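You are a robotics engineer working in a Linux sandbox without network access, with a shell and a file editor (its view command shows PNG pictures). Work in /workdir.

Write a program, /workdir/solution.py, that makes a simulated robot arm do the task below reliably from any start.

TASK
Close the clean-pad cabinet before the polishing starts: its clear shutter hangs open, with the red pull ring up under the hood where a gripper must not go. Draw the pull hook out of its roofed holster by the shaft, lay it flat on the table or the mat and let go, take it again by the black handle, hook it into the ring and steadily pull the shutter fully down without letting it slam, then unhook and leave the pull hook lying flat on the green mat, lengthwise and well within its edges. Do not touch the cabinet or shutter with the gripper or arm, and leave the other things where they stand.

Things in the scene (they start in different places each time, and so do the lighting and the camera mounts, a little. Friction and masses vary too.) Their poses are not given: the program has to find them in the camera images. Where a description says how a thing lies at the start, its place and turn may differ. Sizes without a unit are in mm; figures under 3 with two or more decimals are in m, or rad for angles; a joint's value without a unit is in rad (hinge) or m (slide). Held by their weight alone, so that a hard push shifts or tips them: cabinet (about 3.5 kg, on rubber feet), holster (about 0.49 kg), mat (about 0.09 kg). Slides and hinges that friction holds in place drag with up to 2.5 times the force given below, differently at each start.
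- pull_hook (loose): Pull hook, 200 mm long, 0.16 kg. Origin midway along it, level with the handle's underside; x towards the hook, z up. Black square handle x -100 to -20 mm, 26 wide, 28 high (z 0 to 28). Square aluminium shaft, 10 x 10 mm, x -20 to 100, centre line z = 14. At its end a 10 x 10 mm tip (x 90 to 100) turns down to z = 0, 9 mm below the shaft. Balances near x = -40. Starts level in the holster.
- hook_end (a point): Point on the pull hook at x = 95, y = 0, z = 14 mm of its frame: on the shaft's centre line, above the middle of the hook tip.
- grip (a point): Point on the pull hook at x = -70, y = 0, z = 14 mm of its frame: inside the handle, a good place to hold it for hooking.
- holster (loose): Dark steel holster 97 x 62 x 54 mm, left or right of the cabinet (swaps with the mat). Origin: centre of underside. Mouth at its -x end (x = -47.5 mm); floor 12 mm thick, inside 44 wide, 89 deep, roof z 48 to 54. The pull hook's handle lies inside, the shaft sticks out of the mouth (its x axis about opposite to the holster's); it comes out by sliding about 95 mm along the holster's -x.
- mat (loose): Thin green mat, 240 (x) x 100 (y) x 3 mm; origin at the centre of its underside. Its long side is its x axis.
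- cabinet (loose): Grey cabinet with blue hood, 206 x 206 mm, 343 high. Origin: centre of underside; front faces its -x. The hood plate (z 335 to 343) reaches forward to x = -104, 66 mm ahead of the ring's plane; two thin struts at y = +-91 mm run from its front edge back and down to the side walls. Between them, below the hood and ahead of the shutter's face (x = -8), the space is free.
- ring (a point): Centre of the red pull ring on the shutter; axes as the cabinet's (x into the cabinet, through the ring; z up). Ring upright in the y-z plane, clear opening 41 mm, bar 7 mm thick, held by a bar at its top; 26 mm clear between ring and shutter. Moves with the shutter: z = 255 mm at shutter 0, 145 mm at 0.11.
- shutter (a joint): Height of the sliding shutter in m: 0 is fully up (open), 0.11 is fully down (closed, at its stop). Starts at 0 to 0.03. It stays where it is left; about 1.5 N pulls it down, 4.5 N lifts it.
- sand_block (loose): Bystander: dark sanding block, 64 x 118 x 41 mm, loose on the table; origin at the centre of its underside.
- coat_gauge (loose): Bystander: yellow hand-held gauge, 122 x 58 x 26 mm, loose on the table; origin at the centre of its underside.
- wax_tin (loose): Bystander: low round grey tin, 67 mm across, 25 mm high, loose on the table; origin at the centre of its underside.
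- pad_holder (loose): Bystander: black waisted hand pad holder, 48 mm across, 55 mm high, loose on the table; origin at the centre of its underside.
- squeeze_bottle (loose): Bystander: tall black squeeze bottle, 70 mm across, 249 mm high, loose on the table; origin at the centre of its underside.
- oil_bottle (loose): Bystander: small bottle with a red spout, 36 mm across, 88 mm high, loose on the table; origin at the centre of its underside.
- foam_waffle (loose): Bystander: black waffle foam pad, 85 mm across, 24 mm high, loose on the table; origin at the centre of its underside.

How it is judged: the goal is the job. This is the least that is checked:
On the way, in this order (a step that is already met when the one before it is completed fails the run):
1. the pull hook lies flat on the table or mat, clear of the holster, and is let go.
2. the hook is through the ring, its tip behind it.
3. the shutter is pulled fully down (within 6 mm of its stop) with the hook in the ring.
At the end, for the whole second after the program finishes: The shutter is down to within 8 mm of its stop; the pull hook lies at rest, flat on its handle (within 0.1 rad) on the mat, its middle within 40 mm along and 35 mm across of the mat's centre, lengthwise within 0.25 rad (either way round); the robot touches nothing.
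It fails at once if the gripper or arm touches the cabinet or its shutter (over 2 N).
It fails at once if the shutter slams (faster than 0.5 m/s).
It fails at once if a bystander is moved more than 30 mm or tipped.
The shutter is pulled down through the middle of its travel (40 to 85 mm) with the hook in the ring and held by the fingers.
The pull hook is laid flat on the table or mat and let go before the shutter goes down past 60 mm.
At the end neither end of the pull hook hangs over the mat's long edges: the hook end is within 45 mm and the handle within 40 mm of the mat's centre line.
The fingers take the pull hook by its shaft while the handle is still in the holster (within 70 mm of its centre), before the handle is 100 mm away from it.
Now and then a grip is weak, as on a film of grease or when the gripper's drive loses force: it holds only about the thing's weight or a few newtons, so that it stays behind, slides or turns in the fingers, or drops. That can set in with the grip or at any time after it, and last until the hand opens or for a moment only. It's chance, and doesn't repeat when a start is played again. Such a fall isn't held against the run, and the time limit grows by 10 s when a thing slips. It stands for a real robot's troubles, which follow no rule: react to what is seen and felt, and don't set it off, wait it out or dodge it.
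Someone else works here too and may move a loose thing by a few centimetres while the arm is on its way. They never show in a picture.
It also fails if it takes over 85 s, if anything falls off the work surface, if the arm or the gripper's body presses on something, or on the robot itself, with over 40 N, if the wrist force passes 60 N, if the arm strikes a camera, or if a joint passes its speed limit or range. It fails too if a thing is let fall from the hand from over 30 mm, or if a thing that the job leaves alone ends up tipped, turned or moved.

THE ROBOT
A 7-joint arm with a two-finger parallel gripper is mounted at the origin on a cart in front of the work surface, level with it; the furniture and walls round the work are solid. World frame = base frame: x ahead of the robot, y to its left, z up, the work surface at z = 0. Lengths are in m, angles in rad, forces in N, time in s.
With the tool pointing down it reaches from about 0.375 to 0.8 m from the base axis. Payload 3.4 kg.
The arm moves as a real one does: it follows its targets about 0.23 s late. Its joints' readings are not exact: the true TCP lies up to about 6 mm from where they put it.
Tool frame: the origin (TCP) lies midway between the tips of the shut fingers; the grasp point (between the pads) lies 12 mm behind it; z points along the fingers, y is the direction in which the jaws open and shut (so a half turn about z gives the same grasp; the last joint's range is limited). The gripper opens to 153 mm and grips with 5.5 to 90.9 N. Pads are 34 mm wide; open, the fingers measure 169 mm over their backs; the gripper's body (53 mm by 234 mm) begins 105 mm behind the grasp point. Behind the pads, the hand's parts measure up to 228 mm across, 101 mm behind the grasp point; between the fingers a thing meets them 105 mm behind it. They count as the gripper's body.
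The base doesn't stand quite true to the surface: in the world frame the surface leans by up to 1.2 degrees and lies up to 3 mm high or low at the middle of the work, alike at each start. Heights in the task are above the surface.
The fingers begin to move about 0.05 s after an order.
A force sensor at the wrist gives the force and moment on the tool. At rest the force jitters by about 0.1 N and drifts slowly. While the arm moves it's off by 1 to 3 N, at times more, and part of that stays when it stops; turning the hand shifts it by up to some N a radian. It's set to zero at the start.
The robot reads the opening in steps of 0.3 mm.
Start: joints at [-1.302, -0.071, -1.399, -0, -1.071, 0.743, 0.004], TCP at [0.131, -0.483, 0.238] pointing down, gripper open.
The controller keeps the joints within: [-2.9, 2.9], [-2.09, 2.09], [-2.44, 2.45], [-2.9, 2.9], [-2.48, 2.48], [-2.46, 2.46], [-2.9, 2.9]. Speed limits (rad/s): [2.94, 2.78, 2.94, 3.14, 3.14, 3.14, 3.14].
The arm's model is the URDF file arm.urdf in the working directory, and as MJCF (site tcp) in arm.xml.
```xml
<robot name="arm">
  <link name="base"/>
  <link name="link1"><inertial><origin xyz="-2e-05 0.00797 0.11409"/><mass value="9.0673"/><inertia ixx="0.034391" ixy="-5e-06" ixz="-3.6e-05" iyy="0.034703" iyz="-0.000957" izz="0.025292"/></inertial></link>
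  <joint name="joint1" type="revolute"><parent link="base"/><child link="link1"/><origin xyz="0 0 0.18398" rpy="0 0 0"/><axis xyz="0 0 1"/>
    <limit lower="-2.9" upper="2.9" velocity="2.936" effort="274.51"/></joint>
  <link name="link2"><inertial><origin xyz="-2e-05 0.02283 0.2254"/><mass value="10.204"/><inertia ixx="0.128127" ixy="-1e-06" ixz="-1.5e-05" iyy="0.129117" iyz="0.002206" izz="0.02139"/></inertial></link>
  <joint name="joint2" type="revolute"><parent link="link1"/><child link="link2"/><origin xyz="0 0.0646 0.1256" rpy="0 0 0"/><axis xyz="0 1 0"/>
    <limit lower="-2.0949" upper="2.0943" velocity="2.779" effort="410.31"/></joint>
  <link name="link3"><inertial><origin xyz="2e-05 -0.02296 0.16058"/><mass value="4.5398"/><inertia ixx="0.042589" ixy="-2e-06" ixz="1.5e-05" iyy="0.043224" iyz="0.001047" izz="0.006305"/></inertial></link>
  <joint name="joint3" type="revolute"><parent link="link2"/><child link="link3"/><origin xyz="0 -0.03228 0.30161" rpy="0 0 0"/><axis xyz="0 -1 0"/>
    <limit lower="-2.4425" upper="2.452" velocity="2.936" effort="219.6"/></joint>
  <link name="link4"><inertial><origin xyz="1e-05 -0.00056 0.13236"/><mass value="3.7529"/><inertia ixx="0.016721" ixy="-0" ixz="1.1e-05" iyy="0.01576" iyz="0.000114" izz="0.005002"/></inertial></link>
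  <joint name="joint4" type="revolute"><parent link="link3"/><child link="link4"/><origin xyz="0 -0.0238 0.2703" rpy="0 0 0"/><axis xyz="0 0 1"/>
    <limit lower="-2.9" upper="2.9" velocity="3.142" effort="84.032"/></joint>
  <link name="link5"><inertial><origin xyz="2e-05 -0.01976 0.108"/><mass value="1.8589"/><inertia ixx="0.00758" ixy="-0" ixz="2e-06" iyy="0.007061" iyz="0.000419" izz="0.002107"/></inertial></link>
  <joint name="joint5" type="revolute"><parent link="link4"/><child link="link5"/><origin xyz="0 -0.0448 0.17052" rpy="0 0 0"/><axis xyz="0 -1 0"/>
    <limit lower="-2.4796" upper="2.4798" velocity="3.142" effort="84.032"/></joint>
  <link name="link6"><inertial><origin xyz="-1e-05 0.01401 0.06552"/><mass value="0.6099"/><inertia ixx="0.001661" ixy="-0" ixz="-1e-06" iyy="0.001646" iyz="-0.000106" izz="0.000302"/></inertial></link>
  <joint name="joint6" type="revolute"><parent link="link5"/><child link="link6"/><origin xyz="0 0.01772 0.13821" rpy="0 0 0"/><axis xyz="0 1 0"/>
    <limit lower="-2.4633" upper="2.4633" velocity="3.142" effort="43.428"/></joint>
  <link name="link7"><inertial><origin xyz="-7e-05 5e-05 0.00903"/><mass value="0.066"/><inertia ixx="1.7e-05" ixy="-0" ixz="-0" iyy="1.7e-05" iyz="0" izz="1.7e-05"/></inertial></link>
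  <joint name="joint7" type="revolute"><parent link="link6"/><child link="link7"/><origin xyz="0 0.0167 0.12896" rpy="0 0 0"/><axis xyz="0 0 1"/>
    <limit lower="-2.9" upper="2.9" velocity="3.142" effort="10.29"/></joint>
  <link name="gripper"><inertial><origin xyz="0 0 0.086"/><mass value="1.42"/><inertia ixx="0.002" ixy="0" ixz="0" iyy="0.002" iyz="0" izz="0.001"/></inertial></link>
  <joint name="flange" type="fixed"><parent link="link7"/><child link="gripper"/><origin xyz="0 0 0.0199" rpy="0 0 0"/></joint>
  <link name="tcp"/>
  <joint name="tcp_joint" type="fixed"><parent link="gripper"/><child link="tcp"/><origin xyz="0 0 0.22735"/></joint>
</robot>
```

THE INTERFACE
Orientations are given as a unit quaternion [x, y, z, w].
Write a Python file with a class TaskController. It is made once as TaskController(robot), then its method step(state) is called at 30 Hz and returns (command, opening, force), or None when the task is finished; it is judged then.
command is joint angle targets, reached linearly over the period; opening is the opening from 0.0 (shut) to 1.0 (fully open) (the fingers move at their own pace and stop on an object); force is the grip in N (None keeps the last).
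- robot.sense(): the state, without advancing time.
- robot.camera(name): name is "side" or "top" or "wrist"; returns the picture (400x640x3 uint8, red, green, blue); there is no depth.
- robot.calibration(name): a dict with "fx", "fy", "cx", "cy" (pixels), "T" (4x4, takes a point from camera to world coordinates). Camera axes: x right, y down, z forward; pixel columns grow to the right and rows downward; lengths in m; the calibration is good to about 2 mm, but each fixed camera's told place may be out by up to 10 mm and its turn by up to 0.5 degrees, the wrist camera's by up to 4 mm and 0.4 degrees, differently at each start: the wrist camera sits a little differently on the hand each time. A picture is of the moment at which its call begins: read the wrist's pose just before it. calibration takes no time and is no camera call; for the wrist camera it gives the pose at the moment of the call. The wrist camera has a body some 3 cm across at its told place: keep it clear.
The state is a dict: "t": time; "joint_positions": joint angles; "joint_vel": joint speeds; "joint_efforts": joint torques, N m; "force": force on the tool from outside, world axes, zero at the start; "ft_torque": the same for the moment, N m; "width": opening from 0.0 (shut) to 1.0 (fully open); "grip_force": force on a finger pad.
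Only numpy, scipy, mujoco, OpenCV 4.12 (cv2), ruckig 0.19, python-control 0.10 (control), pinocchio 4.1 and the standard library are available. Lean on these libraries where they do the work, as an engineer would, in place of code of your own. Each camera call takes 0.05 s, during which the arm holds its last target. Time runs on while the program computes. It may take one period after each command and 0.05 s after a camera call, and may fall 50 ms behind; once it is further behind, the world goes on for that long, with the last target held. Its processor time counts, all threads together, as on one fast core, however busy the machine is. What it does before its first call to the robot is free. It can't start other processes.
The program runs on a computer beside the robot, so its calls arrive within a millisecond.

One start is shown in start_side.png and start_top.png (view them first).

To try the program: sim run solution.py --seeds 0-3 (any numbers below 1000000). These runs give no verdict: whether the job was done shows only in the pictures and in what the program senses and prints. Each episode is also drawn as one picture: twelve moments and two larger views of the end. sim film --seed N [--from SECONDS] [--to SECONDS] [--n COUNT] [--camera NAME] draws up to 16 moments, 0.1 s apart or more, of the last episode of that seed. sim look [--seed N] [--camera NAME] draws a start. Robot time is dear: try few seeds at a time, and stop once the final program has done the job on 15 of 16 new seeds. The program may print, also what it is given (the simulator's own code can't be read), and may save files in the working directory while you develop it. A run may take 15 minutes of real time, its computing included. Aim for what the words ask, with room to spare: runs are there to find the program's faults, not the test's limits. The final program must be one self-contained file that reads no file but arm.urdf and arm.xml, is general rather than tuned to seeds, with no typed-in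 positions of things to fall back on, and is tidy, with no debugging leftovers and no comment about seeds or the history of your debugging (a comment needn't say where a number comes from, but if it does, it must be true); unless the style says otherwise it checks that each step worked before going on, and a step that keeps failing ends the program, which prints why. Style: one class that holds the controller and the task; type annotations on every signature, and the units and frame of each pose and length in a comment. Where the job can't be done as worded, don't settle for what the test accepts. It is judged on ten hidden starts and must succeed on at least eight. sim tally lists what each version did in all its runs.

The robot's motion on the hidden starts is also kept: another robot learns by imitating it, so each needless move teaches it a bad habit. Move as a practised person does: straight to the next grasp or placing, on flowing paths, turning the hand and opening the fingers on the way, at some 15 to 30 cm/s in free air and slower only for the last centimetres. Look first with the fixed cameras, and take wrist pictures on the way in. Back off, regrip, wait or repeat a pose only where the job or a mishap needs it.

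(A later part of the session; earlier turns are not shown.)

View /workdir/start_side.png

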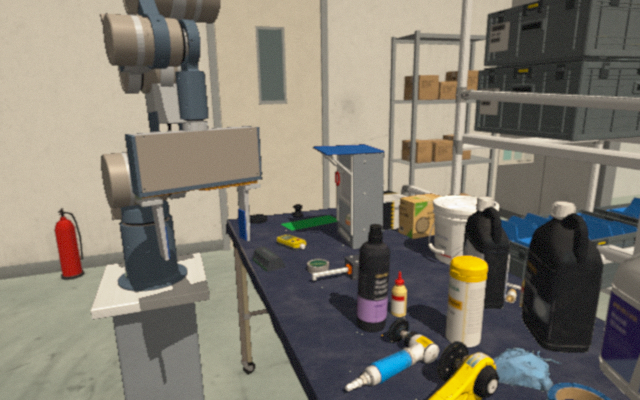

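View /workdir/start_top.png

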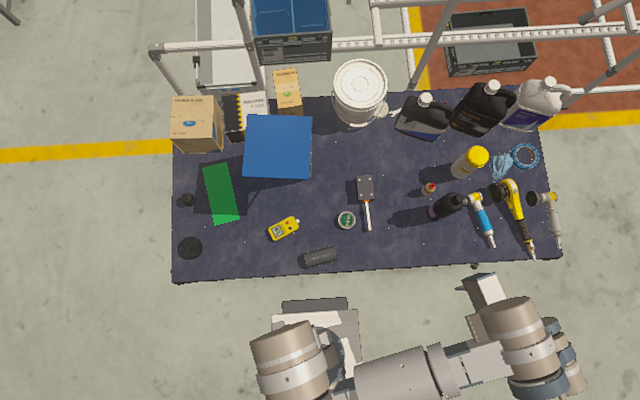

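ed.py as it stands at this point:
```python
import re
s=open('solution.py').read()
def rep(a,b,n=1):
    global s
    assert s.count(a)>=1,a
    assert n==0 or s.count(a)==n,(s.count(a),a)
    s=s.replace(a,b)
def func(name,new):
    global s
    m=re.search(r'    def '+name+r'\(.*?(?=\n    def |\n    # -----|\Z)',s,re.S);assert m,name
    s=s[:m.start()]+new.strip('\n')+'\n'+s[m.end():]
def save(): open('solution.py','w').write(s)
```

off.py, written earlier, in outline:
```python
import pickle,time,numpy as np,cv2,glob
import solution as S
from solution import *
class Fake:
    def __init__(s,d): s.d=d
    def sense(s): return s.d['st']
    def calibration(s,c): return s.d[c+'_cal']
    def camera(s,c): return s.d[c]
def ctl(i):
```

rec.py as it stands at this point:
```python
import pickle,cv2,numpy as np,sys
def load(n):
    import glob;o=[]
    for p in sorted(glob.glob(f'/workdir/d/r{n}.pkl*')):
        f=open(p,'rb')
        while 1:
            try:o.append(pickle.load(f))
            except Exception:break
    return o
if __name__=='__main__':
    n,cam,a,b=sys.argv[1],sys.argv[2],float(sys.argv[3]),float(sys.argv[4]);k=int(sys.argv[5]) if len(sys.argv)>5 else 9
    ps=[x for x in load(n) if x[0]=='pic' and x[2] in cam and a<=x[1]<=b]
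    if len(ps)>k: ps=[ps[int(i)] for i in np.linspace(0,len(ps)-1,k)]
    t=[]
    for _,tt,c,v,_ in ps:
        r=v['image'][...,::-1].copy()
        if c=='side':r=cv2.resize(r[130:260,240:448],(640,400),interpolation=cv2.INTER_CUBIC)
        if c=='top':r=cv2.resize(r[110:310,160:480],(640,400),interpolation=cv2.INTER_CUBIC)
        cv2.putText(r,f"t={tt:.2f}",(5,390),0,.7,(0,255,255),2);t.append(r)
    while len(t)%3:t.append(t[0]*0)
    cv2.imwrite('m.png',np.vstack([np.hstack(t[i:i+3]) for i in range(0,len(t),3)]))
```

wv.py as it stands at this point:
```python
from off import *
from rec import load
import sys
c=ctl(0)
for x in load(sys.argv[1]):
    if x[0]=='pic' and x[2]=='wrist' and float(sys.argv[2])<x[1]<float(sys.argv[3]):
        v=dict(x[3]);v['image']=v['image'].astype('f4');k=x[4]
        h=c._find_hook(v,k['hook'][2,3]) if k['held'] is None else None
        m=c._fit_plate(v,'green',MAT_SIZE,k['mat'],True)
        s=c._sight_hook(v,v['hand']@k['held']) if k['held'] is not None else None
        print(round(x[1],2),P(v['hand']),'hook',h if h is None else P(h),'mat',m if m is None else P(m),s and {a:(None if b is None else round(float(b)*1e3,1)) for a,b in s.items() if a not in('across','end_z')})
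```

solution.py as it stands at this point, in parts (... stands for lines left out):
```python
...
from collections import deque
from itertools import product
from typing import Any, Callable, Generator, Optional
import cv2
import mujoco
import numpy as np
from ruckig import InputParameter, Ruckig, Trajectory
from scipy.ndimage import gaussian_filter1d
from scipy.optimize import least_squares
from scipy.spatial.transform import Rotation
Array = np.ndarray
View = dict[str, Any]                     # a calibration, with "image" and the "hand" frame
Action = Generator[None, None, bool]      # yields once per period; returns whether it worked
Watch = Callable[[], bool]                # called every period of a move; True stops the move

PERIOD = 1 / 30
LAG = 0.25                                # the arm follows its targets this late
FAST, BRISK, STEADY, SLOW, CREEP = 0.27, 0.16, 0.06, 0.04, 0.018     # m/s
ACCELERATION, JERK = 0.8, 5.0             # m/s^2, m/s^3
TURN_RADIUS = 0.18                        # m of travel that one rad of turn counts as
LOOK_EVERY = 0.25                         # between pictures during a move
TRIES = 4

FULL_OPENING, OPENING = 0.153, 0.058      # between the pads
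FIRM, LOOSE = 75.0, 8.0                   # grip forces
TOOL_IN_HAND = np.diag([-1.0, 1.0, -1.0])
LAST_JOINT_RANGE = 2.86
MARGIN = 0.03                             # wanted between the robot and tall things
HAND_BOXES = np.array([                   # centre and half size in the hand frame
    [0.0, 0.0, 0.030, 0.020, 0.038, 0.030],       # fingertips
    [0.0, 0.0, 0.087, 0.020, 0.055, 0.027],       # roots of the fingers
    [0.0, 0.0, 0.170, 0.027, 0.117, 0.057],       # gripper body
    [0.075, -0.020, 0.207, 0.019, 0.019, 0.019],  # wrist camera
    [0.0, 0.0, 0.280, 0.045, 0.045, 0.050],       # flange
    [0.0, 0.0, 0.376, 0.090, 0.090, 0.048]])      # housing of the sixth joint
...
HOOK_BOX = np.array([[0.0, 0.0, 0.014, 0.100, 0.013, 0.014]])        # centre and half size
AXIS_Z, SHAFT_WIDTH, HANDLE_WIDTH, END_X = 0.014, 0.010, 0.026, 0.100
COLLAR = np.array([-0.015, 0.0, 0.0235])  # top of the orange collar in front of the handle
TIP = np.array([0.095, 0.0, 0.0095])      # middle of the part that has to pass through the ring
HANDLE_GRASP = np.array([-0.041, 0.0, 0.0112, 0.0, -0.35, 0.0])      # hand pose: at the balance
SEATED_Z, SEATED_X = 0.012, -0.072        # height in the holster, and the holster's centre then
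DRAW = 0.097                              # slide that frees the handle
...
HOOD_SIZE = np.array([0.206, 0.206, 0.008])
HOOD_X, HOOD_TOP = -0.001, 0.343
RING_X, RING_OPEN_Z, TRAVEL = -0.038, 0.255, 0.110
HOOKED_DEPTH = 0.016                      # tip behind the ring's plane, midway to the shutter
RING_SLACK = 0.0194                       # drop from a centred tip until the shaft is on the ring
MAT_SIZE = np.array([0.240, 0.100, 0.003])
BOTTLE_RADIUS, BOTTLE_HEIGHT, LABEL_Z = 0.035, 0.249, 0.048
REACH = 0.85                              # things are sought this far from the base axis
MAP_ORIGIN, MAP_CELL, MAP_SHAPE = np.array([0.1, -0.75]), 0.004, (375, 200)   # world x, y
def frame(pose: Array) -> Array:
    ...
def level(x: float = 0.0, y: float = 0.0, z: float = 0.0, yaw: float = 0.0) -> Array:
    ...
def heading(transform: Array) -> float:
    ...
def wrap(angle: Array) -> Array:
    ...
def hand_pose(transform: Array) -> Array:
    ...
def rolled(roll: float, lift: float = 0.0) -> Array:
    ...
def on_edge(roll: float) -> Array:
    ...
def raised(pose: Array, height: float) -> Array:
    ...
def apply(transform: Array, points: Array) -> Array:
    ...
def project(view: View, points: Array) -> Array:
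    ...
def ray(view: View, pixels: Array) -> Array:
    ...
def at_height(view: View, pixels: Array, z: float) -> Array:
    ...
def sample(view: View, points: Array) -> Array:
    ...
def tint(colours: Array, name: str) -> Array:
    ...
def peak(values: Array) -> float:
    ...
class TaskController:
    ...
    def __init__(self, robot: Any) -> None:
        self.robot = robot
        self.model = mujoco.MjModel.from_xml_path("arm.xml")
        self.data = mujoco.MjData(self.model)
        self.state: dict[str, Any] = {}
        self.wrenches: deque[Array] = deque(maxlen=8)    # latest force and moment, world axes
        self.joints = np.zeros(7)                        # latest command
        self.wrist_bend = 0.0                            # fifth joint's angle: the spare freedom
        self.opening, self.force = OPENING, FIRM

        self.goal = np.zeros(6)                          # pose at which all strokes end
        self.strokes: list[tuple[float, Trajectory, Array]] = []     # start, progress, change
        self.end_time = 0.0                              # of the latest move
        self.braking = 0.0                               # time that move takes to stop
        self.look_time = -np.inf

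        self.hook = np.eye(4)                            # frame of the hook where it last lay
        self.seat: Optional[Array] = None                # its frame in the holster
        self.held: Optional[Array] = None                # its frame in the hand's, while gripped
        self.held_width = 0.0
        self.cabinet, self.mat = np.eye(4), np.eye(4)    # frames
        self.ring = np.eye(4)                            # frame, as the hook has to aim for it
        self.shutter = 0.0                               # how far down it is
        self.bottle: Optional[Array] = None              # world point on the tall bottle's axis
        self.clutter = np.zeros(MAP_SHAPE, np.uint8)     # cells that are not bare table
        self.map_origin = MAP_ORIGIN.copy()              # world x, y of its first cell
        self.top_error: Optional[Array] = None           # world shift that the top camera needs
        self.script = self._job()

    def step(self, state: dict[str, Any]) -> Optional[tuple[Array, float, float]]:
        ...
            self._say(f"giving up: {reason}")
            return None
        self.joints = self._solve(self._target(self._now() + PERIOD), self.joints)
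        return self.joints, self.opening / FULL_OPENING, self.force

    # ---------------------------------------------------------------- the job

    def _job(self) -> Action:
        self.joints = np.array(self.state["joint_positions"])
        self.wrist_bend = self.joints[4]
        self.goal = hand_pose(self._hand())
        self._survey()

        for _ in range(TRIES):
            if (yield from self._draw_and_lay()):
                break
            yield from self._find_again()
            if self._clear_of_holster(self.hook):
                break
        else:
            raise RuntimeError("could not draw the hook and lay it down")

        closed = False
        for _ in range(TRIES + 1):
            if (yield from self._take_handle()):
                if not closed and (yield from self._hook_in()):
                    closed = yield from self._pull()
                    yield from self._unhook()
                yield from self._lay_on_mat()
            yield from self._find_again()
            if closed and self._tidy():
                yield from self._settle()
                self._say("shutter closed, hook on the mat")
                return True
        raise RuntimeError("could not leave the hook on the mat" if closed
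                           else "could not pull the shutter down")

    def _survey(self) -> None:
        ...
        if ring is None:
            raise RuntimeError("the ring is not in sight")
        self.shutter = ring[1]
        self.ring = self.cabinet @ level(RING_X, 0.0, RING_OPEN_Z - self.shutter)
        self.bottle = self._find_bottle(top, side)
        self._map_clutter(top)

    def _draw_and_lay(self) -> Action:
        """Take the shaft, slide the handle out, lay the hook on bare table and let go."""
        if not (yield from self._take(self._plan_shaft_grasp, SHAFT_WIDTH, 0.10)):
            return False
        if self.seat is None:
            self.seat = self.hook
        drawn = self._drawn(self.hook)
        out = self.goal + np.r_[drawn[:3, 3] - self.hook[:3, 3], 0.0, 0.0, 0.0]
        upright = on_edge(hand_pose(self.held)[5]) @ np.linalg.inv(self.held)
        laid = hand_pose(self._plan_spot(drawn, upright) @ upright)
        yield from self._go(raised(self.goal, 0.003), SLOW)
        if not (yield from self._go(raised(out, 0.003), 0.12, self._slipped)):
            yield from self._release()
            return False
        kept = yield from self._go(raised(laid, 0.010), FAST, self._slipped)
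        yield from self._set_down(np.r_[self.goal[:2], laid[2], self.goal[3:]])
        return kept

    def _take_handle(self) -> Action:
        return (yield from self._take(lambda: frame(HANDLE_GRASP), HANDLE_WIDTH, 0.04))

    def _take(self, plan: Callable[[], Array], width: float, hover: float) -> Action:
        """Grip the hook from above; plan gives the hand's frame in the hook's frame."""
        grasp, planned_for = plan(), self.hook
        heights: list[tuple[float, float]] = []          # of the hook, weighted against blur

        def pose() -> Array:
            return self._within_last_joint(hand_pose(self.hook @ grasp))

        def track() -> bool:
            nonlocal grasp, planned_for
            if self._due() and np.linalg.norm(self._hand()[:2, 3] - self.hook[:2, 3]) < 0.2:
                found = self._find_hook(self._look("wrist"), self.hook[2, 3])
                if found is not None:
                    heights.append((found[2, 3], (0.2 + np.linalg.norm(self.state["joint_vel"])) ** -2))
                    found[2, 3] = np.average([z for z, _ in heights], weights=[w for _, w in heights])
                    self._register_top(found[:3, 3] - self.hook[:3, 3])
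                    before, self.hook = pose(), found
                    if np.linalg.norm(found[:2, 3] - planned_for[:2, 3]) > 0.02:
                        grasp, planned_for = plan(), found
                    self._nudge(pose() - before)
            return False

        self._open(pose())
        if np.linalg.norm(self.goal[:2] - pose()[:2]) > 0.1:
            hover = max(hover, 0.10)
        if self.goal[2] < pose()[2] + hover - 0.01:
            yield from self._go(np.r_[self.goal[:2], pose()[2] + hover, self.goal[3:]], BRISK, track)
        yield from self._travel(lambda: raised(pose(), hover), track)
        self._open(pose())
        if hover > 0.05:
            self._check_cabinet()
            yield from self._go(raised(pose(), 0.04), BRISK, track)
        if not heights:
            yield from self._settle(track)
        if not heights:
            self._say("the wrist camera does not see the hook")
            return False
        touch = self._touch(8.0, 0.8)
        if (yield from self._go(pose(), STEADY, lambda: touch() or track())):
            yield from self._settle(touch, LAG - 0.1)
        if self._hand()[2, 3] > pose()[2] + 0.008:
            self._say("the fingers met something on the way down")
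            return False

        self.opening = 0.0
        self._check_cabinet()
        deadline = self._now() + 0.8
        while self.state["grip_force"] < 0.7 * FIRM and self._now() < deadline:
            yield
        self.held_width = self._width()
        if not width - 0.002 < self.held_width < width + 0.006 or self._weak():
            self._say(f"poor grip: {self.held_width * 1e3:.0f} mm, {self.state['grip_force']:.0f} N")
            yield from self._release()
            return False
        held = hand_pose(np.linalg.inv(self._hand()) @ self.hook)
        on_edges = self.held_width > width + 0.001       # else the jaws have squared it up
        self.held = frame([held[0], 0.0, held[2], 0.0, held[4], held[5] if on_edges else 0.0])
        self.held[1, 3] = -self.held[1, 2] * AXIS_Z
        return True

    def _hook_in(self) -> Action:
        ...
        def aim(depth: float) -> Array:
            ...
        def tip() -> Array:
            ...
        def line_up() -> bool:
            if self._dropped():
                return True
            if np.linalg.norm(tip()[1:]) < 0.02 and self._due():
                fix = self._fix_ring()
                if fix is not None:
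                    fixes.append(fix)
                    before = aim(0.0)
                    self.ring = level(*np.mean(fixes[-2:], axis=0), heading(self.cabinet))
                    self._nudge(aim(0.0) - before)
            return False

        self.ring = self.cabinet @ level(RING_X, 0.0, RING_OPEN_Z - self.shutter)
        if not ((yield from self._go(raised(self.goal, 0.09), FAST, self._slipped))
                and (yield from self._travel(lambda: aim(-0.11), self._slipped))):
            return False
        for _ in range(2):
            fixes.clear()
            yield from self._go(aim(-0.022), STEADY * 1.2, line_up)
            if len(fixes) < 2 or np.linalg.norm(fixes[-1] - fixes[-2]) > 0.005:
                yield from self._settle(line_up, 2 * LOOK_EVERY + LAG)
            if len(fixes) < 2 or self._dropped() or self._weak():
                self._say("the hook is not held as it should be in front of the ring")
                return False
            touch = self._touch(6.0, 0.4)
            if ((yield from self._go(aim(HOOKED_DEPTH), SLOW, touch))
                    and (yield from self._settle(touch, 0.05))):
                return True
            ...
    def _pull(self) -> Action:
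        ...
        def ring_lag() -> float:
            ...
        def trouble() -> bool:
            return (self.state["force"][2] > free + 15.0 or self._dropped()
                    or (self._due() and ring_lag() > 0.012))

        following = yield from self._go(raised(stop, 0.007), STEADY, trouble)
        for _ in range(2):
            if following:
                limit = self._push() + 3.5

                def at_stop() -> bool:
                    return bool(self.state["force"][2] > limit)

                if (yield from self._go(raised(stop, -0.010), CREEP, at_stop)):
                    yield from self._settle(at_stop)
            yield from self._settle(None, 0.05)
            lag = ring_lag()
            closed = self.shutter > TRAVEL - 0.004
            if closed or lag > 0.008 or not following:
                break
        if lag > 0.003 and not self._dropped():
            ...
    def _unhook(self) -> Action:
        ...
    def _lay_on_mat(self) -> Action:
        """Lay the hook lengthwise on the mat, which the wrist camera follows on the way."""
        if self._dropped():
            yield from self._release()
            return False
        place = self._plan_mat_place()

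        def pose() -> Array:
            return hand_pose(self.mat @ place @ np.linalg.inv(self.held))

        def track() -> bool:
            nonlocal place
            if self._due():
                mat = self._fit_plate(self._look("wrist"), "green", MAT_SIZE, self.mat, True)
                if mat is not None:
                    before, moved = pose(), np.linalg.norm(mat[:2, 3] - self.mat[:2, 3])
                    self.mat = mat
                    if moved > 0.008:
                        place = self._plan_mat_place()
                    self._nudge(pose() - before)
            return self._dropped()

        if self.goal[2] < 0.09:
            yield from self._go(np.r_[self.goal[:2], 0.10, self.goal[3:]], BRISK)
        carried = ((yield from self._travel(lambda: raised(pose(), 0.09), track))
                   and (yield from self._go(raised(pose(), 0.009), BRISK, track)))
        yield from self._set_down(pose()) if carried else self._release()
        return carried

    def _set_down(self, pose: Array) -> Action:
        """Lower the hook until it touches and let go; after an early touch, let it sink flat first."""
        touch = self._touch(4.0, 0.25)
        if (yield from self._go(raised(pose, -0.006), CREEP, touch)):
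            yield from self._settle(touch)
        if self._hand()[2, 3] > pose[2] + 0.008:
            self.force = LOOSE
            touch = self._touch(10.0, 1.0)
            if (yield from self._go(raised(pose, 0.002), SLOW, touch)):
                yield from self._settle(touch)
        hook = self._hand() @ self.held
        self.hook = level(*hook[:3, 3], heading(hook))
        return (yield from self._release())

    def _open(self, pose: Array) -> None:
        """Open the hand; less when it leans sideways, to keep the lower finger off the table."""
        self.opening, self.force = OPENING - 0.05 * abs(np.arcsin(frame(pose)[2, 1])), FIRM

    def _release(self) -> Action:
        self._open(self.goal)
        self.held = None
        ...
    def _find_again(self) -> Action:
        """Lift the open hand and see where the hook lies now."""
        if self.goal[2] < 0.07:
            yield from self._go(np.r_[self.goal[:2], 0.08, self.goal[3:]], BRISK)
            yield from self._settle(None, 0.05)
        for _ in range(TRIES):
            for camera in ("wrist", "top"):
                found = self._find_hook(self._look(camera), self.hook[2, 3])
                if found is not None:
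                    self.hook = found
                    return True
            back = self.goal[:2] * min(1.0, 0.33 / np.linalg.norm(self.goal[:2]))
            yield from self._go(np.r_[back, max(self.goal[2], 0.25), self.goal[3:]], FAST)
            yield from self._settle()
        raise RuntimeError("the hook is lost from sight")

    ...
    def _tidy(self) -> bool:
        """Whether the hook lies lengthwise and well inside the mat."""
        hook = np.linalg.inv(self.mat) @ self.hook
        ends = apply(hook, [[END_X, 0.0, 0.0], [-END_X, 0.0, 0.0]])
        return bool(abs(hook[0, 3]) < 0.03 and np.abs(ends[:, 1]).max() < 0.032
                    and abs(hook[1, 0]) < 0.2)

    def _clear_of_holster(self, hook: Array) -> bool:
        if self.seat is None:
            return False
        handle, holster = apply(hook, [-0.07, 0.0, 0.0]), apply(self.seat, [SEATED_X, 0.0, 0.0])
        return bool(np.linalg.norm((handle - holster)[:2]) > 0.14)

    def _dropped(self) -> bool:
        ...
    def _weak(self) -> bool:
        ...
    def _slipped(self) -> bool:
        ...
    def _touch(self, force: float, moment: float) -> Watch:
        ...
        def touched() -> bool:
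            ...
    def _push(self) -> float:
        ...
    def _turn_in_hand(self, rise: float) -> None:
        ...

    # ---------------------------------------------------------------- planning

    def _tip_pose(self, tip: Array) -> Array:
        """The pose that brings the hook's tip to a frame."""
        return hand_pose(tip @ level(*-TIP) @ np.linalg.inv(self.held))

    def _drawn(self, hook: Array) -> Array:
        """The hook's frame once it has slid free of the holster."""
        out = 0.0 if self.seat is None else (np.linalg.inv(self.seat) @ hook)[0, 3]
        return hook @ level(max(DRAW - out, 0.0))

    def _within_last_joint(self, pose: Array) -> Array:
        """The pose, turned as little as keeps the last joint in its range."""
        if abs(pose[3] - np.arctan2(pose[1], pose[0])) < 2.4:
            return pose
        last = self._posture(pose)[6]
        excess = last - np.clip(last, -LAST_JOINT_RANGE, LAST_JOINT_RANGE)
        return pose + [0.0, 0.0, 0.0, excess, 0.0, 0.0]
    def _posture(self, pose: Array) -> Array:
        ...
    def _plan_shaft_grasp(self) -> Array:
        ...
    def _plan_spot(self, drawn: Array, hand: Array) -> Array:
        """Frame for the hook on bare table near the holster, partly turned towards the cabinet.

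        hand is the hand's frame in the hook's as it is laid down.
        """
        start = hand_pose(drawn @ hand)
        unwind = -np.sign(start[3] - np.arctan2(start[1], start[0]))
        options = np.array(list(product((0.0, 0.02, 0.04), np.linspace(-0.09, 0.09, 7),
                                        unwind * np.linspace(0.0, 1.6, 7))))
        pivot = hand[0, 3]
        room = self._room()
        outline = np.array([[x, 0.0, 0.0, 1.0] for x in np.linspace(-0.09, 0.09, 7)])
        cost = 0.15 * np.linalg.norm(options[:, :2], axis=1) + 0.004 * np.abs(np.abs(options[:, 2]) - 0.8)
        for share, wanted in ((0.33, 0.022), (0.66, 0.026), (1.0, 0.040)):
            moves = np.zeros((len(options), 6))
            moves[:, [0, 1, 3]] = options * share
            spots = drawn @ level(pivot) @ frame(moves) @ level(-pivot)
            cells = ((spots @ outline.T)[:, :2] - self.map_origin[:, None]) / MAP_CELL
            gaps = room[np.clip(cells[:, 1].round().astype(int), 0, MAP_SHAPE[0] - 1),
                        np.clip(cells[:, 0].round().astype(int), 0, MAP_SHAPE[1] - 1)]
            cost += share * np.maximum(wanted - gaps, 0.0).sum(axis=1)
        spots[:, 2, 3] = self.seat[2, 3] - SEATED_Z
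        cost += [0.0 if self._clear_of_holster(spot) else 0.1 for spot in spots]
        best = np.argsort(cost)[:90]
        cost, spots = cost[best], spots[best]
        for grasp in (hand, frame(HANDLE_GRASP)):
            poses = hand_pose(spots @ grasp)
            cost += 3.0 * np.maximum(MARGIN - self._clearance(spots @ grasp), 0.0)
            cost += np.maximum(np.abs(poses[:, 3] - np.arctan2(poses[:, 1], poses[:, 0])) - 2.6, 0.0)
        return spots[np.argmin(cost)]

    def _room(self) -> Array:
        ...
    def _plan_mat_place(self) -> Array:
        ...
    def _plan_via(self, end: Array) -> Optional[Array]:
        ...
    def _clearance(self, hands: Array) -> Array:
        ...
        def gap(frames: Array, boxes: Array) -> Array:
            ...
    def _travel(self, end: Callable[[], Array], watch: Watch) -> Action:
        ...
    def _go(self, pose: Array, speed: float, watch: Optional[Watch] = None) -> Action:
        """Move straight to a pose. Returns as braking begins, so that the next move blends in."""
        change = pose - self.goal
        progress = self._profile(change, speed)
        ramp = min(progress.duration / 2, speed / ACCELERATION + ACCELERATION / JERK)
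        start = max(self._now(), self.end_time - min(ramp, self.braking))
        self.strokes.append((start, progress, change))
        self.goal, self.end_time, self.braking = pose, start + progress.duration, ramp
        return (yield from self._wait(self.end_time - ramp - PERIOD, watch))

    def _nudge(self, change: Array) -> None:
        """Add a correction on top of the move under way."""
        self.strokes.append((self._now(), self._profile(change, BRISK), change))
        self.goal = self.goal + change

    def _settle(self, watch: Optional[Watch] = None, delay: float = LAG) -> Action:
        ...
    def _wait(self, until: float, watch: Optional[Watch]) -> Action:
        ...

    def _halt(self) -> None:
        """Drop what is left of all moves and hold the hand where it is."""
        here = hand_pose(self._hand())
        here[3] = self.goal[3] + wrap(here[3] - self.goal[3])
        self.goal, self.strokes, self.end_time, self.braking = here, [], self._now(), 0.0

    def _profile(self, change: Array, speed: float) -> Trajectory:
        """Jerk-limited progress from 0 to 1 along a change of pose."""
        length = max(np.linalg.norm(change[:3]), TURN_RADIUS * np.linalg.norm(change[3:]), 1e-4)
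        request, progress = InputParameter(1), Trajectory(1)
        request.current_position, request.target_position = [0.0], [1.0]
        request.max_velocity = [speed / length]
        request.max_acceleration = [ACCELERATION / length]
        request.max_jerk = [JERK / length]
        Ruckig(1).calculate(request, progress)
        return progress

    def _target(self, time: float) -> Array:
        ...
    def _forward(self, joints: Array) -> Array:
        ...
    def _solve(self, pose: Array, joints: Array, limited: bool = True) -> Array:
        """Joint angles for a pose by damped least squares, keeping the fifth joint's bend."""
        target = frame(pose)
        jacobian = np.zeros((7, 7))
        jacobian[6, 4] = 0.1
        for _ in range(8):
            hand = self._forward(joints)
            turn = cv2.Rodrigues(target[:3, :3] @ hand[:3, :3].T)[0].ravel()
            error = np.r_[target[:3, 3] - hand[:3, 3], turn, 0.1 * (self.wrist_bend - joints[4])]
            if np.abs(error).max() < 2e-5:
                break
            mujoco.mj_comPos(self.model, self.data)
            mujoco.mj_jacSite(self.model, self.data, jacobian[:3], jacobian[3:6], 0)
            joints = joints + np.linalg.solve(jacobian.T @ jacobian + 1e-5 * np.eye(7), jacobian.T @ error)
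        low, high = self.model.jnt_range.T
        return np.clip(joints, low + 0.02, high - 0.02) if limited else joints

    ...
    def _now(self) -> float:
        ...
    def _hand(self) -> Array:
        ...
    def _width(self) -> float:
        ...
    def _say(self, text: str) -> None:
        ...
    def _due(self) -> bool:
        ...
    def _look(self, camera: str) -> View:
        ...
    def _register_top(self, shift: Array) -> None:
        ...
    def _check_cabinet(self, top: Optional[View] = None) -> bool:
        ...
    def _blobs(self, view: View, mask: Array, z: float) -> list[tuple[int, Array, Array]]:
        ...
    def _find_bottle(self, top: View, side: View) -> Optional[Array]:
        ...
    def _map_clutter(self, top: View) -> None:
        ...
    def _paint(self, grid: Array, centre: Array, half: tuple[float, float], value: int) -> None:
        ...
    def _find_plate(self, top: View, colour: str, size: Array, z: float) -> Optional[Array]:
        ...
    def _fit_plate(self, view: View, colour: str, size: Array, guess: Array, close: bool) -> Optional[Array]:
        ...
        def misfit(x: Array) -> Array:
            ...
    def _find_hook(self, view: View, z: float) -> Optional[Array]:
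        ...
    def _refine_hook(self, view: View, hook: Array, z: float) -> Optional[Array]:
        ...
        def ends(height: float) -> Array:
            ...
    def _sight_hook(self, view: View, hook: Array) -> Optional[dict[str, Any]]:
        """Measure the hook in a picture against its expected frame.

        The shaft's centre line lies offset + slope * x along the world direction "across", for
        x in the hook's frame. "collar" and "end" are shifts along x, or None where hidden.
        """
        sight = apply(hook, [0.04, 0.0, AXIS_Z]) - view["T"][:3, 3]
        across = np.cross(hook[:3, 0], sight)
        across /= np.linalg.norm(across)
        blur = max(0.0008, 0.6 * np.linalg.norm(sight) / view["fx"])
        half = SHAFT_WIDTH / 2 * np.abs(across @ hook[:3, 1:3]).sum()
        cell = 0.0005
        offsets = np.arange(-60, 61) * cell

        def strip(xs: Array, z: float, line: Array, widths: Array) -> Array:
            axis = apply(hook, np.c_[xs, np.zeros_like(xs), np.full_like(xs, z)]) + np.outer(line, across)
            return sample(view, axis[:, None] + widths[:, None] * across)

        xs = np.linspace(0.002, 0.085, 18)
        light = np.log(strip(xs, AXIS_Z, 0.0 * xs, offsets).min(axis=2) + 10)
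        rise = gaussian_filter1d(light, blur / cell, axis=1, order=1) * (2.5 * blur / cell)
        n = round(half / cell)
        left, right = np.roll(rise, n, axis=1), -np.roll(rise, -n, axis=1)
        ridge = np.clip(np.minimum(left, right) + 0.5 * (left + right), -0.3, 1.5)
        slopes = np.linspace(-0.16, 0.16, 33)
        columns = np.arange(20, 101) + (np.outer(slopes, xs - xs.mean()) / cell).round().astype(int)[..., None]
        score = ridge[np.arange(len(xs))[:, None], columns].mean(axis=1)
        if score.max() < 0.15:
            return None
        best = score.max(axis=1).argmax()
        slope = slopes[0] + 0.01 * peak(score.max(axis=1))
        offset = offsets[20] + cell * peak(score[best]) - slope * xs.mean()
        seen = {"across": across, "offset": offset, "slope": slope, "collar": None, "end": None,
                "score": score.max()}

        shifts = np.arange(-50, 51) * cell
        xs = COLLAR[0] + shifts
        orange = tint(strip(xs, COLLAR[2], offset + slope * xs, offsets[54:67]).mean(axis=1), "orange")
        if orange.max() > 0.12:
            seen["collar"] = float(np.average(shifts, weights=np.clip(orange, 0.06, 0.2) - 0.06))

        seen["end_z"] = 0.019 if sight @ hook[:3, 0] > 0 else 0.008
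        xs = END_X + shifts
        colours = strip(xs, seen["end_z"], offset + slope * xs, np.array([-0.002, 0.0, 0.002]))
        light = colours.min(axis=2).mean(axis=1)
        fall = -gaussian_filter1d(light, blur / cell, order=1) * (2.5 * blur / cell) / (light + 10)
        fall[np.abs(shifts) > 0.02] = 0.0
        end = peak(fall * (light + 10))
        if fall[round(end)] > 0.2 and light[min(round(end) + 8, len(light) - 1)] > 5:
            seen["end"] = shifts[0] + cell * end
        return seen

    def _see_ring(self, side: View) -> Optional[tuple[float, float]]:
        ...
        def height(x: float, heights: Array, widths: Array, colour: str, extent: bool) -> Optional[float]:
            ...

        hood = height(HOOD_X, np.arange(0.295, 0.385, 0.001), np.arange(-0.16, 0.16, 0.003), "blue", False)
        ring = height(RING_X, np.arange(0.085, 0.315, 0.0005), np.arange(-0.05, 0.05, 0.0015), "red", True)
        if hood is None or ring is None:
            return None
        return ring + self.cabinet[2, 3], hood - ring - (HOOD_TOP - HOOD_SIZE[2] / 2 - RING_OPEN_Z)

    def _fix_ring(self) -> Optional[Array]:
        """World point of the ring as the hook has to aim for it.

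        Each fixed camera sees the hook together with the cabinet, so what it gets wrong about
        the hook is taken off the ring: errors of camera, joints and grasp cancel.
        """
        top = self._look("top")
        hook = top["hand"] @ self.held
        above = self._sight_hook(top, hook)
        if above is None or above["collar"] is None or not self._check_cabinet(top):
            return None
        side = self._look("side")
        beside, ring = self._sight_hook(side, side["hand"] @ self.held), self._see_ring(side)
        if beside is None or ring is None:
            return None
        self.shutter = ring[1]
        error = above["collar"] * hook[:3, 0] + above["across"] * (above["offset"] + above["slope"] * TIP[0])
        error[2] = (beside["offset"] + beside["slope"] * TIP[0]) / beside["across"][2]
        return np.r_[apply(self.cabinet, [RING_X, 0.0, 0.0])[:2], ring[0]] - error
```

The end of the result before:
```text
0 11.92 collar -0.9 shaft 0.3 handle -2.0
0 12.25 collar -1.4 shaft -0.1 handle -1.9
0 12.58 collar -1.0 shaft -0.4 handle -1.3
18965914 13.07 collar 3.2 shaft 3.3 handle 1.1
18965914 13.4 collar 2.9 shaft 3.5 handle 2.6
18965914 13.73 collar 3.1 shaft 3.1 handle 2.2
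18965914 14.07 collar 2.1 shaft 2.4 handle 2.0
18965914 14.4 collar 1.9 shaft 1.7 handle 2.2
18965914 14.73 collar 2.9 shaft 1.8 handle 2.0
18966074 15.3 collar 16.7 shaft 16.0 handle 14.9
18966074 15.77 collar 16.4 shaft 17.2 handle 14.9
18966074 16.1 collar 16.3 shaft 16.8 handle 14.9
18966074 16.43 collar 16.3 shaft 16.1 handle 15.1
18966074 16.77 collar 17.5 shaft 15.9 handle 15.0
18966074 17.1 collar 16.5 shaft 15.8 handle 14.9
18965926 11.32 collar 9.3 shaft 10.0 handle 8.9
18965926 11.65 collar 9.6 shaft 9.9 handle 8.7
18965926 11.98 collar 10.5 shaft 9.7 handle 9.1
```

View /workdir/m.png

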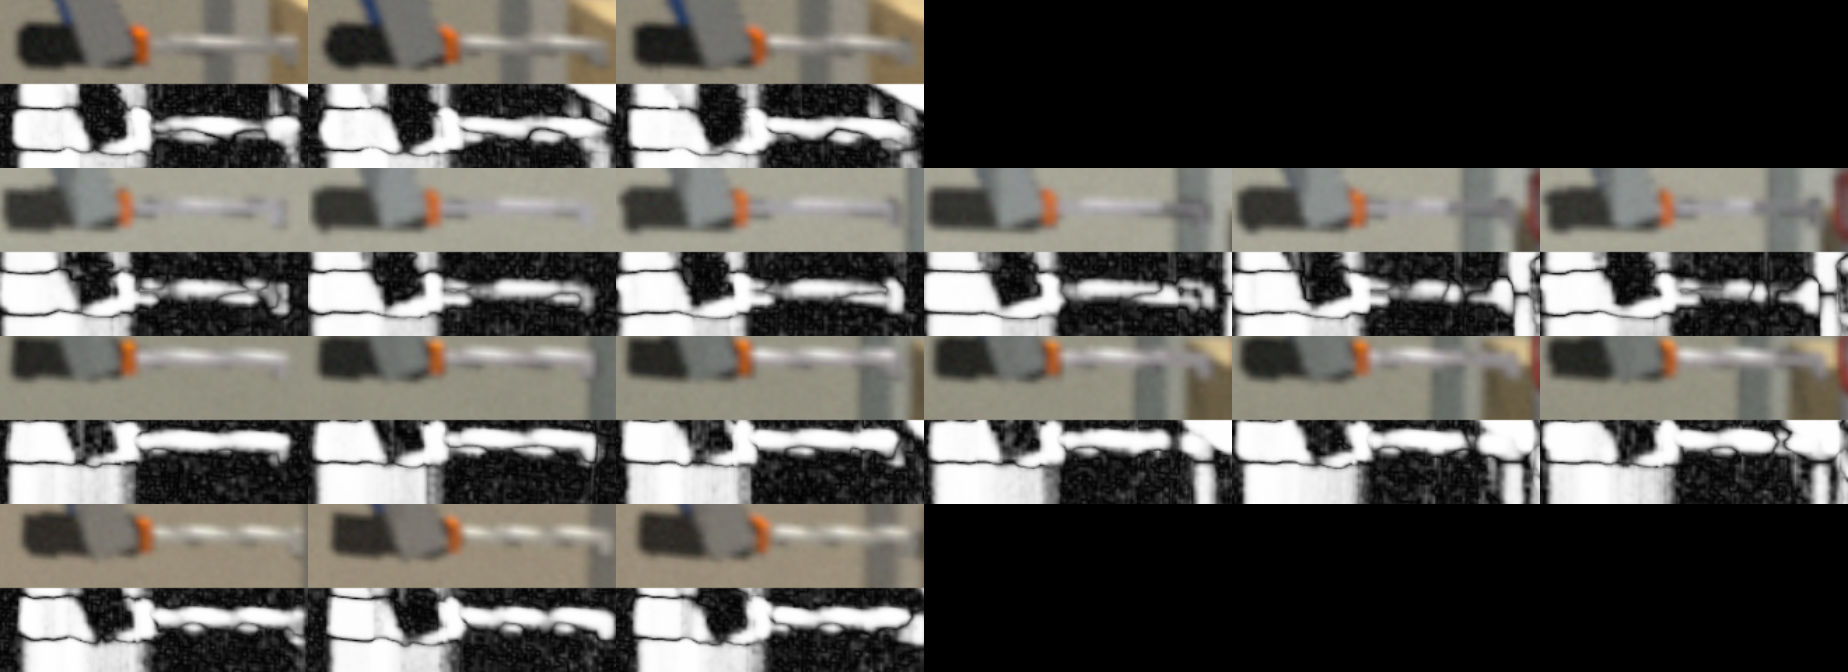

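```bash
cd /workdir; cat > e6.py <<'E'
from ed import *
import ed
rep("FAST, BRISK, STEADY, SLOW, CREEP = 0.27, 0.16, 0.06, 0.04, 0.018     # m/s","FAST, BRISK, STEADY, SLOW, CREEP = 0.27, 0.16, 0.065, 0.04, 0.013    # m/s")
rep("LOOK_EVERY =","JOINT_SPEED = 1.7                         # rad/s\nLOOK_EVERY =")
rep("TRIES = 4\n","GRASPS = 8                                # tried in all before giving up\n")
func('_job','''
    def _job(self) -> Action:
        self.joints = np.array(self.state["joint_positions"])
        self.wrist_bend = self.joints[4]
        self.goal = hand_pose(self._hand())
        self._survey()
        closed = False
        for _ in range(GRASPS):
            if not self._handle_free():
                if (yield from self._draw_and_lay()):
                    continue
            elif (yield from self._take_handle()):
                if not closed and (yield from self._hook_in()):
                    closed = yield from self._pull()
                    yield from self._unhook()
                yield from self._lay_on_mat()
            yield from self._find_again()
            if closed and self._tidy():
                yield from self._settle()
                self._say("shutter closed, hook on the mat")
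                return True
        raise RuntimeError("the hook would not stay on the mat" if closed
                           else "the shutter could not be pulled down" if self._handle_free()
                           else "the hook could not be laid where its handle is free")
''')
func('_draw_and_lay','''
    def _draw_and_lay(self) -> Action:
        """Take the shaft, slide the handle out, lay the hook on bare table and let go."""
        if not (yield from self._take(self._plan_shaft_grasp, SHAFT_WIDTH, 0.10)):
            return False
        if self.seat is None:
            self.seat = self.hook
        drawn = self._drawn(self.hook)
        out = self.goal + np.r_[drawn[:3, 3] - self.hook[:3, 3], 0.0, 0.0, 0.0]
        yield from self._go(raised(self.goal, 0.003), SLOW)
        if not (yield from self._go(raised(out, 0.003), 0.13, self._slipped)):
            yield from self._release()
            return False
        if self._width() < SHAFT_WIDTH + 0.0008:         # the jaws have squared the shaft up
            self.held = self.held @ rolled(-hand_pose(self.held)[5])
        upright = on_edge(hand_pose(self.held)[5]) @ np.linalg.inv(self.held)
        laid = hand_pose(self._plan_spot(drawn, upright) @ upright)
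        kept = yield from self._go(raised(laid, 0.006), FAST, self._slipped)
        yield from self._set_down(np.r_[self.goal[:2], laid[2], self.goal[3:]])
        return kept
''')
rep('''        touch = self._touch(8.0, 0.8)
        if (yield from self._go(pose(), STEADY, lambda: touch() or track())):
            yield from self._settle(touch, LAG - 0.1)
''','''        yield from self._reach(pose(), STEADY, lambda: self._bumped(8.0, 0.8) or track(), 0.15)
''')
rep('''        on_edges = self.held_width > width + 0.001       # else the jaws have squared it up
        self.held = frame([held[0], 0.0, held[2], 0.0, held[4], held[5] if on_edges else 0.0])
        self.held[1, 3] = -self.held[1, 2] * AXIS_Z
''','''        self.held = frame([held[0], 0.0, held[2], 0.0, held[4], -np.arcsin(grasp[2, 1])])
        self.held[1, 3] = -self.held[1, 2] * AXIS_Z      # the jaws centre it and turn it straight
''')
rep('''            touch = self._touch(6.0, 0.4)
            if ((yield from self._go(aim(HOOKED_DEPTH), SLOW, touch))
                    and (yield from self._settle(touch, 0.05))):
''','''            if (yield from self._reach(aim(HOOKED_DEPTH), SLOW, lambda: self._bumped(6.0, 0.4), 0.05)):
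''')
rep('''                if (yield from self._go(raised(stop, -0.010), CREEP, at_stop)):
                    yield from self._settle(at_stop)
''','''                yield from self._reach(raised(stop, -0.010), CREEP * 1.5, at_stop)
''')
rep("raised(pose(), 0.009), BRISK, track","raised(pose(), 0.005), BRISK, track")
func('_set_down','''
    def _set_down(self, pose: Array) -> Action:
        """Lower the hook until it touches and let go; after an early touch, let it sink flat first."""
        def landed() -> bool:
            near = self._hand()[2, 3] < pose[2] + 0.006
            return self._bumped(3.0, 0.25) if near else self._bumped(8.0, 0.8)

        yield from self._reach(raised(pose, -0.006), CREEP, landed)
        if self._hand()[2, 3] > pose[2] + 0.008:
            self.force = LOOSE
            yield from self._reach(raised(pose, 0.002), SLOW, lambda: self._bumped(10.0, 1.0))
        self._nudge(raised(np.zeros(6), 0.001))          # takes the pressure off
        hook = self._hand() @ self.held
        self.hook = level(*hook[:3, 3], heading(hook))
        return (yield from self._release())
''')
rep("        for _ in range(TRIES):\n            for camera","        for _ in range(3):\n            for camera")
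func('_touch','''
    def _bumped(self, force: float, moment: float) -> bool:
        """Whether the wrist's force (N) or moment (N m) has just changed by more than that."""
        change = self.wrenches[-1] - np.median(self.wrenches, axis=0)
        return bool(np.linalg.norm(change[:3]) > force or np.linalg.norm(change[3:]) > moment)
''')
rep("deque(maxlen=8)    #","deque(maxlen=11)   #")
rep('''    def _clear_of_holster(''','''    def _handle_free(self) -> bool:
        """Whether the hook lies out of the holster, where the hand can take its handle."""
        hand = self.hook @ frame(HANDLE_GRASP)
        return bool(self._clear_of_holster(self.hook) and self._clearance(hand[None])[0] > 0.005
                    and abs(self._posture(hand_pose(hand))[6]) < LAST_JOINT_RANGE + 0.1)

    def _clear_of_holster(''')
rep('''hook: Array) -> bool:
        if self.seat is None:''','''hook: Array, gap: float = 0.13) -> bool:
        if self.seat is None:''')
rep("[:2]) > 0.14)","[:2]) > gap)")
rep("0.0 if self._clear_of_holster(spot) else","0.0 if self._clear_of_holster(spot, 0.145) else")
func('_drawn','''
    def _drawn(self, hook: Array) -> Array:
        """The hook's frame once it has slid free of the holster, at the height of the table."""
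        out, aside = (0.0, 0.0) if self.seat is None else (np.linalg.inv(self.seat) @ hook)[:2, 3]
        inside = abs(aside) < 0.04 and -0.04 < out < DRAW
        return hook @ level(DRAW - out) if inside else hook
''')
rep(", at the height of the table.",".")
rep("spots[:, 2, 3] = self.seat[2, 3] - SEATED_Z","spots[:, 2, 3] = drawn[2, 3] if drawn is self.hook else self.seat[2, 3] - SEATED_Z")
rep('''        progress = self._profile(change, speed)
        ramp =''','''        postures = [self.joints]
        for waypoint in np.linspace(self.goal, pose, 6):
            postures.append(self._solve(waypoint, postures[-1]))
        joint_rate = 5 * np.abs(np.diff(postures[1:], axis=0)).max()     # rad per whole move
        speed = min(speed, JOINT_SPEED * self._length(change) / max(joint_rate, 1e-6))
        progress = self._profile(change, speed)
        ramp =''')
rep('''    def _nudge(''','''    def _reach(self, pose: Array, speed: float, watch: Watch, delay: float = LAG) -> Action:
        """Move all the way to a pose, unless the watch stops the move."""
        return (yield from self._go(pose, speed, watch)) and (yield from self._settle(watch, delay))

    def _nudge(''')
rep('''        length = max(np.linalg.norm(change[:3]), TURN_RADIUS * np.linalg.norm(change[3:]), 1e-4)
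''','''        length = self._length(change)
''')
rep('''    def _profile(''','''    def _length(self, change: Array) -> float:
        return float(max(np.linalg.norm(change[:3]), TURN_RADIUS * np.linalg.norm(change[3:]), 1e-4))

    def _profile(''')
rep('''"""Joint angles for a pose by damped least squares, keeping the fifth joint's bend."""''','''"""Joint angles for a pose, by damped least squares.

        The fifth joint keeps its bend, and bends further as the elbow nears its limit.
        """''')
rep("jacobian[6, 4] = 0.1","jacobian[6, 4] = 1.0")
rep('''            error = np.r_[target[:3, 3] - hand[:3, 3], turn, 0.1 * (self.wrist_bend - joints[4])]
''','''            fold = max(-joints[2] - 1.9, 0.0)
            jacobian[6, 2] = -4.0 * fold
            error = np.r_[target[:3, 3] - hand[:3, 3], turn, self.wrist_bend - 2.0 * fold ** 2 - joints[4]]
''')
rep('''        offsets = np.arange(-60, 61) * cell''','''        offsets = np.arange(-84, 85) * cell''')
rep("columns = np.arange(20, 101)","columns = np.arange(26, len(offsets) - 26)")
rep("offset = offsets[20]","offset = offsets[26]")
rep("offsets[54:67]","np.linspace(-0.003, 0.003, 7)")
rep("shifts = np.arange(-50, 51) * cell","shifts = np.arange(-64, 65) * cell")
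rep('''"end": None,
                "score": score.max()}''','''"end": None}''')
rep('''        beside, ring = self._sight_hook(side, side["hand"] @ self.held), self._see_ring(side)
        if beside is None or ring is None:''','''        rise, ring = self._tip_rise(side), self._see_ring(side)
        if rise is None or ring is None:''')
rep('''(beside["offset"] + beside["slope"] * TIP[0]) / beside["across"][2]''','''rise''')
rep('''    def _fix_ring(''','''    def _tip_rise(self, side: View) -> Optional[float]:
        """How much higher the side camera sees the held hook's tip; None if it is not level."""
        zs = np.arange(-0.045, 0.0451, 0.001)

        def strip(xs: Array) -> Array:
            grid = np.stack(np.broadcast_arrays(xs, 0.0, AXIS_Z + zs[:, None]), axis=-1)
            return sample(side, apply(side["hand"] @ self.held, grid))

        orange = np.clip(tint(strip(COLLAR[0] + np.linspace(-0.03, 0.03, 31)), "orange") - 0.2, 0.0, 0.15)
        if orange.sum() < 1.0:
            return None
        collar = np.average(zs, weights=orange.sum(axis=1))
        xs = np.linspace(0.015, 0.080, 30)
        colours = strip(xs)                              # may be brighter or darker than the wall
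        odd = np.tanh(np.abs(colours - np.median(colours, axis=0)).max(axis=2) / 20).mean(axis=1)
        ridge = -gaussian_filter1d(odd, 5.0, order=2) * 25.0 * (np.abs(zs - collar) < 0.012)
        shaft = zs[0] + 0.001 * peak(ridge)
        if ridge.max() < 0.04 or abs(shaft - collar) > 0.007:
            return None
        slope = (shaft - collar - np.clip(shaft - collar, -0.001, 0.001)) / (xs.mean() - COLLAR[0])
        return float(shaft + slope * (TIP[0] - xs.mean()))

    def _fix_ring(''')
save()
E
python3 e6.py; cat > sv2.py <<'E'
from off import *
from rec import load
import sys
c=ctl(0)
for n in sys.argv[1:]:
  L=load(n);tp=[x[1] for x in L if x[0]=='ev' and x[2]=='_pull'] or [99];o=[]
  for x in [x for x in L if x[0]=='pic' and x[2]!='wrist' and x[4]['held'] is not None and x[1]<tp[0]][:14]:
    v=dict(x[3]);v['image']=v['image'].astype('f4');c.held=x[4]['held']
    if x[2]=='side': r=c._tip_rise(v);o.append(r and round(r*1e3,1))
    else: s=c._sight_hook(v,v['hand']@c.held);o.append(s and (s['collar'] and round(s['collar']*1e3,1),s['end'] and round(float(s['end'])*1e3,1),round(float(s['offset']+s['slope']*.095)*1e3,1),round(float(s['slope']),3)))
  print(n,*o)
E
python3 sv2.py 0 18965914 18966074 18965926; python3 off.py | cut -c1-4,95-260 | egrep '^(15|20|22|26|32|33|34) ';python3 wv.py 18965914 18 20;python3 wv.py 0 21 23;python3 wv.py 18966074 26 29
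```

```text
0 (1.3, 4.1, -1.9, 0.001) 0.9 (0.6, 3.7, -2.4, -0.005) 0.6 (0.7, -5.3, -2.0, -0.005) 0.2
18965914 (-4.0, -2.2, 9.5, -0.003) None (-4.5, -2.4, 9.3, 0.005) None (-5.0, -4.5, 9.3, 0.007) None (-4.7, -9.0, 9.9, 0.018) None (-3.9, None, 9.0, 0.003) None (-3.0, None, 10.2, 0.027) None (-3.8, -1.7, 9.7, 0.025) None
18966074 (-4.1, -3.0, 22.2, 0.003) 14.8 (-3.5, -1.5, 24.0, 0.005) 17.1 (-2.9, -4.0, 22.9, 0.005) 16.8 (-3.2, -12.3, 23.7, 0.02) 14.5 (-1.4, -19.8, 23.9, 0.013) 12.4 (-2.3, None, 24.5, 0.028) 13.5
18965926 (-0.3, 1.5, 3.1, 0.032) 10.2 (-0.2, 2.5, 2.9, 0.023) 10.0 (0.2, 2.5, 1.1, 0.0) 8.1
15 h 0.015701129213913756 [0.25 0.  ] q7 [-0.58  0.18 -1.6   0.13 -1.07  0.08  2.58] [-0.69 -0.1  -1.88  0.16 -1.07  0.09  2.46] cl 32 [89. 40.] [0. 0.] 0.0 True ms [75. 
20 hg 0.03904114892279159 [0.5 0. ] q7 [-1.01  0.09 -1.78  0.52 -1.07  0.08  1.72] [-1.22 -0.02 -1.89  0.53 -1.07  0.17  1.53] cl 42 [101.  89.] [0. 0.] 0.0 False ms [78.
22 h 0.015701129213913752 [0.24 0.29] q7 [-0.43  0.08 -1.74 -0.12 -1.07 -0.1   2.61] [-0.57 -0.18 -1.99 -0.06 -1.08 -0.12  2.44] cl 41 [158.  45.] [0. 0.] 0.0 False ms [7
26 hg 0.016041148922791595 [0.5 0. ] q7 [-0.46 -0.17 -2.01  0.21 -1.09 -0.26  2.71] [-0.59 -0.45 -2.23  0.27 -1.29 -0.36  2.57] cl 115 [117.  42.] [0. 0.] 0.0 False ms [7
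32 h 0.01604114892279159 [0.48 0.32] q7 [-0.46 -0.11 -1.98  0.02 -1.08 -0.38  2.57] [-0.66 -0.36 -2.19  0.17 -1.24 -0.47  2.29] cl 35 [76. 74.] [0. 0.] 0.0 True ms [74. 1
33 h3.] g 0.0640411489227916 [0.42 0.61] q7 [-1.15 -0.21 -2.19  0.63 -1.24 -0.65  1.29] [-1.53 -0.28 -2.3   0.81 -1.39 -0.59  0.85] cl 25 [145.  33.] [0. 0.] 0.0 True ms 
34 h 0.015701129213913756 [0.21 0.56] q7 [-0.32  0.07 -1.87 -0.5  -1.07 -0.31  2.86] [-0.46 -0.16 -2.08 -0.4  -1.14 -0.42  2.67] cl 19 [79. 50.] [0. 0.] 0.0 True ms [75. 
19.03 [ 570.5 -261.7   76.3  -11.5] hook [ 608.3 -268.5   -2.8  -12.3] mat [ 609.3 -268.1   -2.8  -11.6] None
19.32 [ 568.5 -260.6   78.   -11.5] hook [ 608.2 -268.7   -2.7  -12.3] mat [ 609.4 -268.1   -3.1  -11.6] None
19.6 [ 570.3 -261.    62.7  -11.7] hook [ 608.2 -268.6   -3.4  -12.3] mat [ 609.3 -268.1   -3.6  -11.6] None
19.88 [ 570.  -260.5   38.2  -11.9] hook [ 608.3 -269.2   -3.3  -11.7] mat [ 608.9 -268.1   -3.4  -11.5] None
21.33 [590.4 217.5  75.5  -8.2] hook [628.1 211.6   5.6  -8.1] mat [628.6 211.    5.7  -8.2] None
26.3 [603.8 247.3  75.6  -0.2] hook [640.1 247.5   7.7  -0.8] mat [642.7 245.1   7.   -0.2] None
```

```bash
cd /workdir; cat > sv3.py <<'E'
from off import *
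from rec import load
import sys
for n in sys.argv[1:]:
  L=load(n);tp=[x[1] for x in L if x[0]=='ev' and x[2]=='_pull'] or [99];o=[]
  for x in [x for x in L if x[0]=='pic' and x[2]=='side' and x[4]['held'] is not None and x[1]<tp[0]][:6]:
    v=dict(x[3]);v['image']=v['image'].astype('f4');zs=np.arange(-0.045, 0.0451, 0.001)
    strip=lambda xs:sample(v,apply(v['hand']@x[4]['held'],np.stack(np.broadcast_arrays(xs,0.,AXIS_Z+zs[:,None]),-1)))
    t=tint(strip(COLLAR[0]+np.linspace(-.03,.03,31)),'orange');col=strip(np.linspace(.015,.08,30))
    odd=np.tanh(np.abs(col-np.median(col,axis=0)).max(2)/20).mean(1);r=-gaussian_filter1d(odd,5.,order=2)*25
    print(n,t.max().round(2),np.median(t).round(2),np.clip(t-.2,0,.15).sum().round(1),np.clip(t-.12,0,.15).sum().round(1),r.max().round(3),np.sort(r)[-20].round(3))
E
python3 sv3.py 0 18965914 18966074 18965926
```

```text
0 0.41 0.04 6.4 14.6 0.267 0.009
0 0.34 0.04 4.5 13.2 0.288 0.012
0 0.39 0.04 3.4 11.2 0.288 0.022
18965914 0.25 0.01 0.4 5.8 0.252 0.005
18965914 0.25 0.01 0.7 6.7 0.294 0.009
18965914 0.27 0.01 0.8 6.9 0.278 0.007
18965914 0.24 0.01 0.8 7.1 0.234 0.008
18965914 0.26 0.01 0.9 7.6 0.215 0.006
18965914 0.24 0.01 0.3 4.8 0.214 0.006
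18966074 0.4 0.01 6.7 14.6 0.37 0.003
18966074 0.38 0.01 4.7 12.3 0.329 0.01
18966074 0.36 0.01 4.9 13.3 0.329 0.006
18966074 0.34 0.01 3.6 11.4 0.292 0.01
18966074 0.37 0.01 4.0 11.4 0.26 0.003
18966074 0.3 0.01 3.2 11.7 0.23 0.005
18965926 0.33 0.06 3.5 12.8 0.332 0.002
18965926 0.28 0.06 2.8 12.0 0.315 0.009
18965926 0.34 0.06 3.0 12.6 0.34 0.012
```

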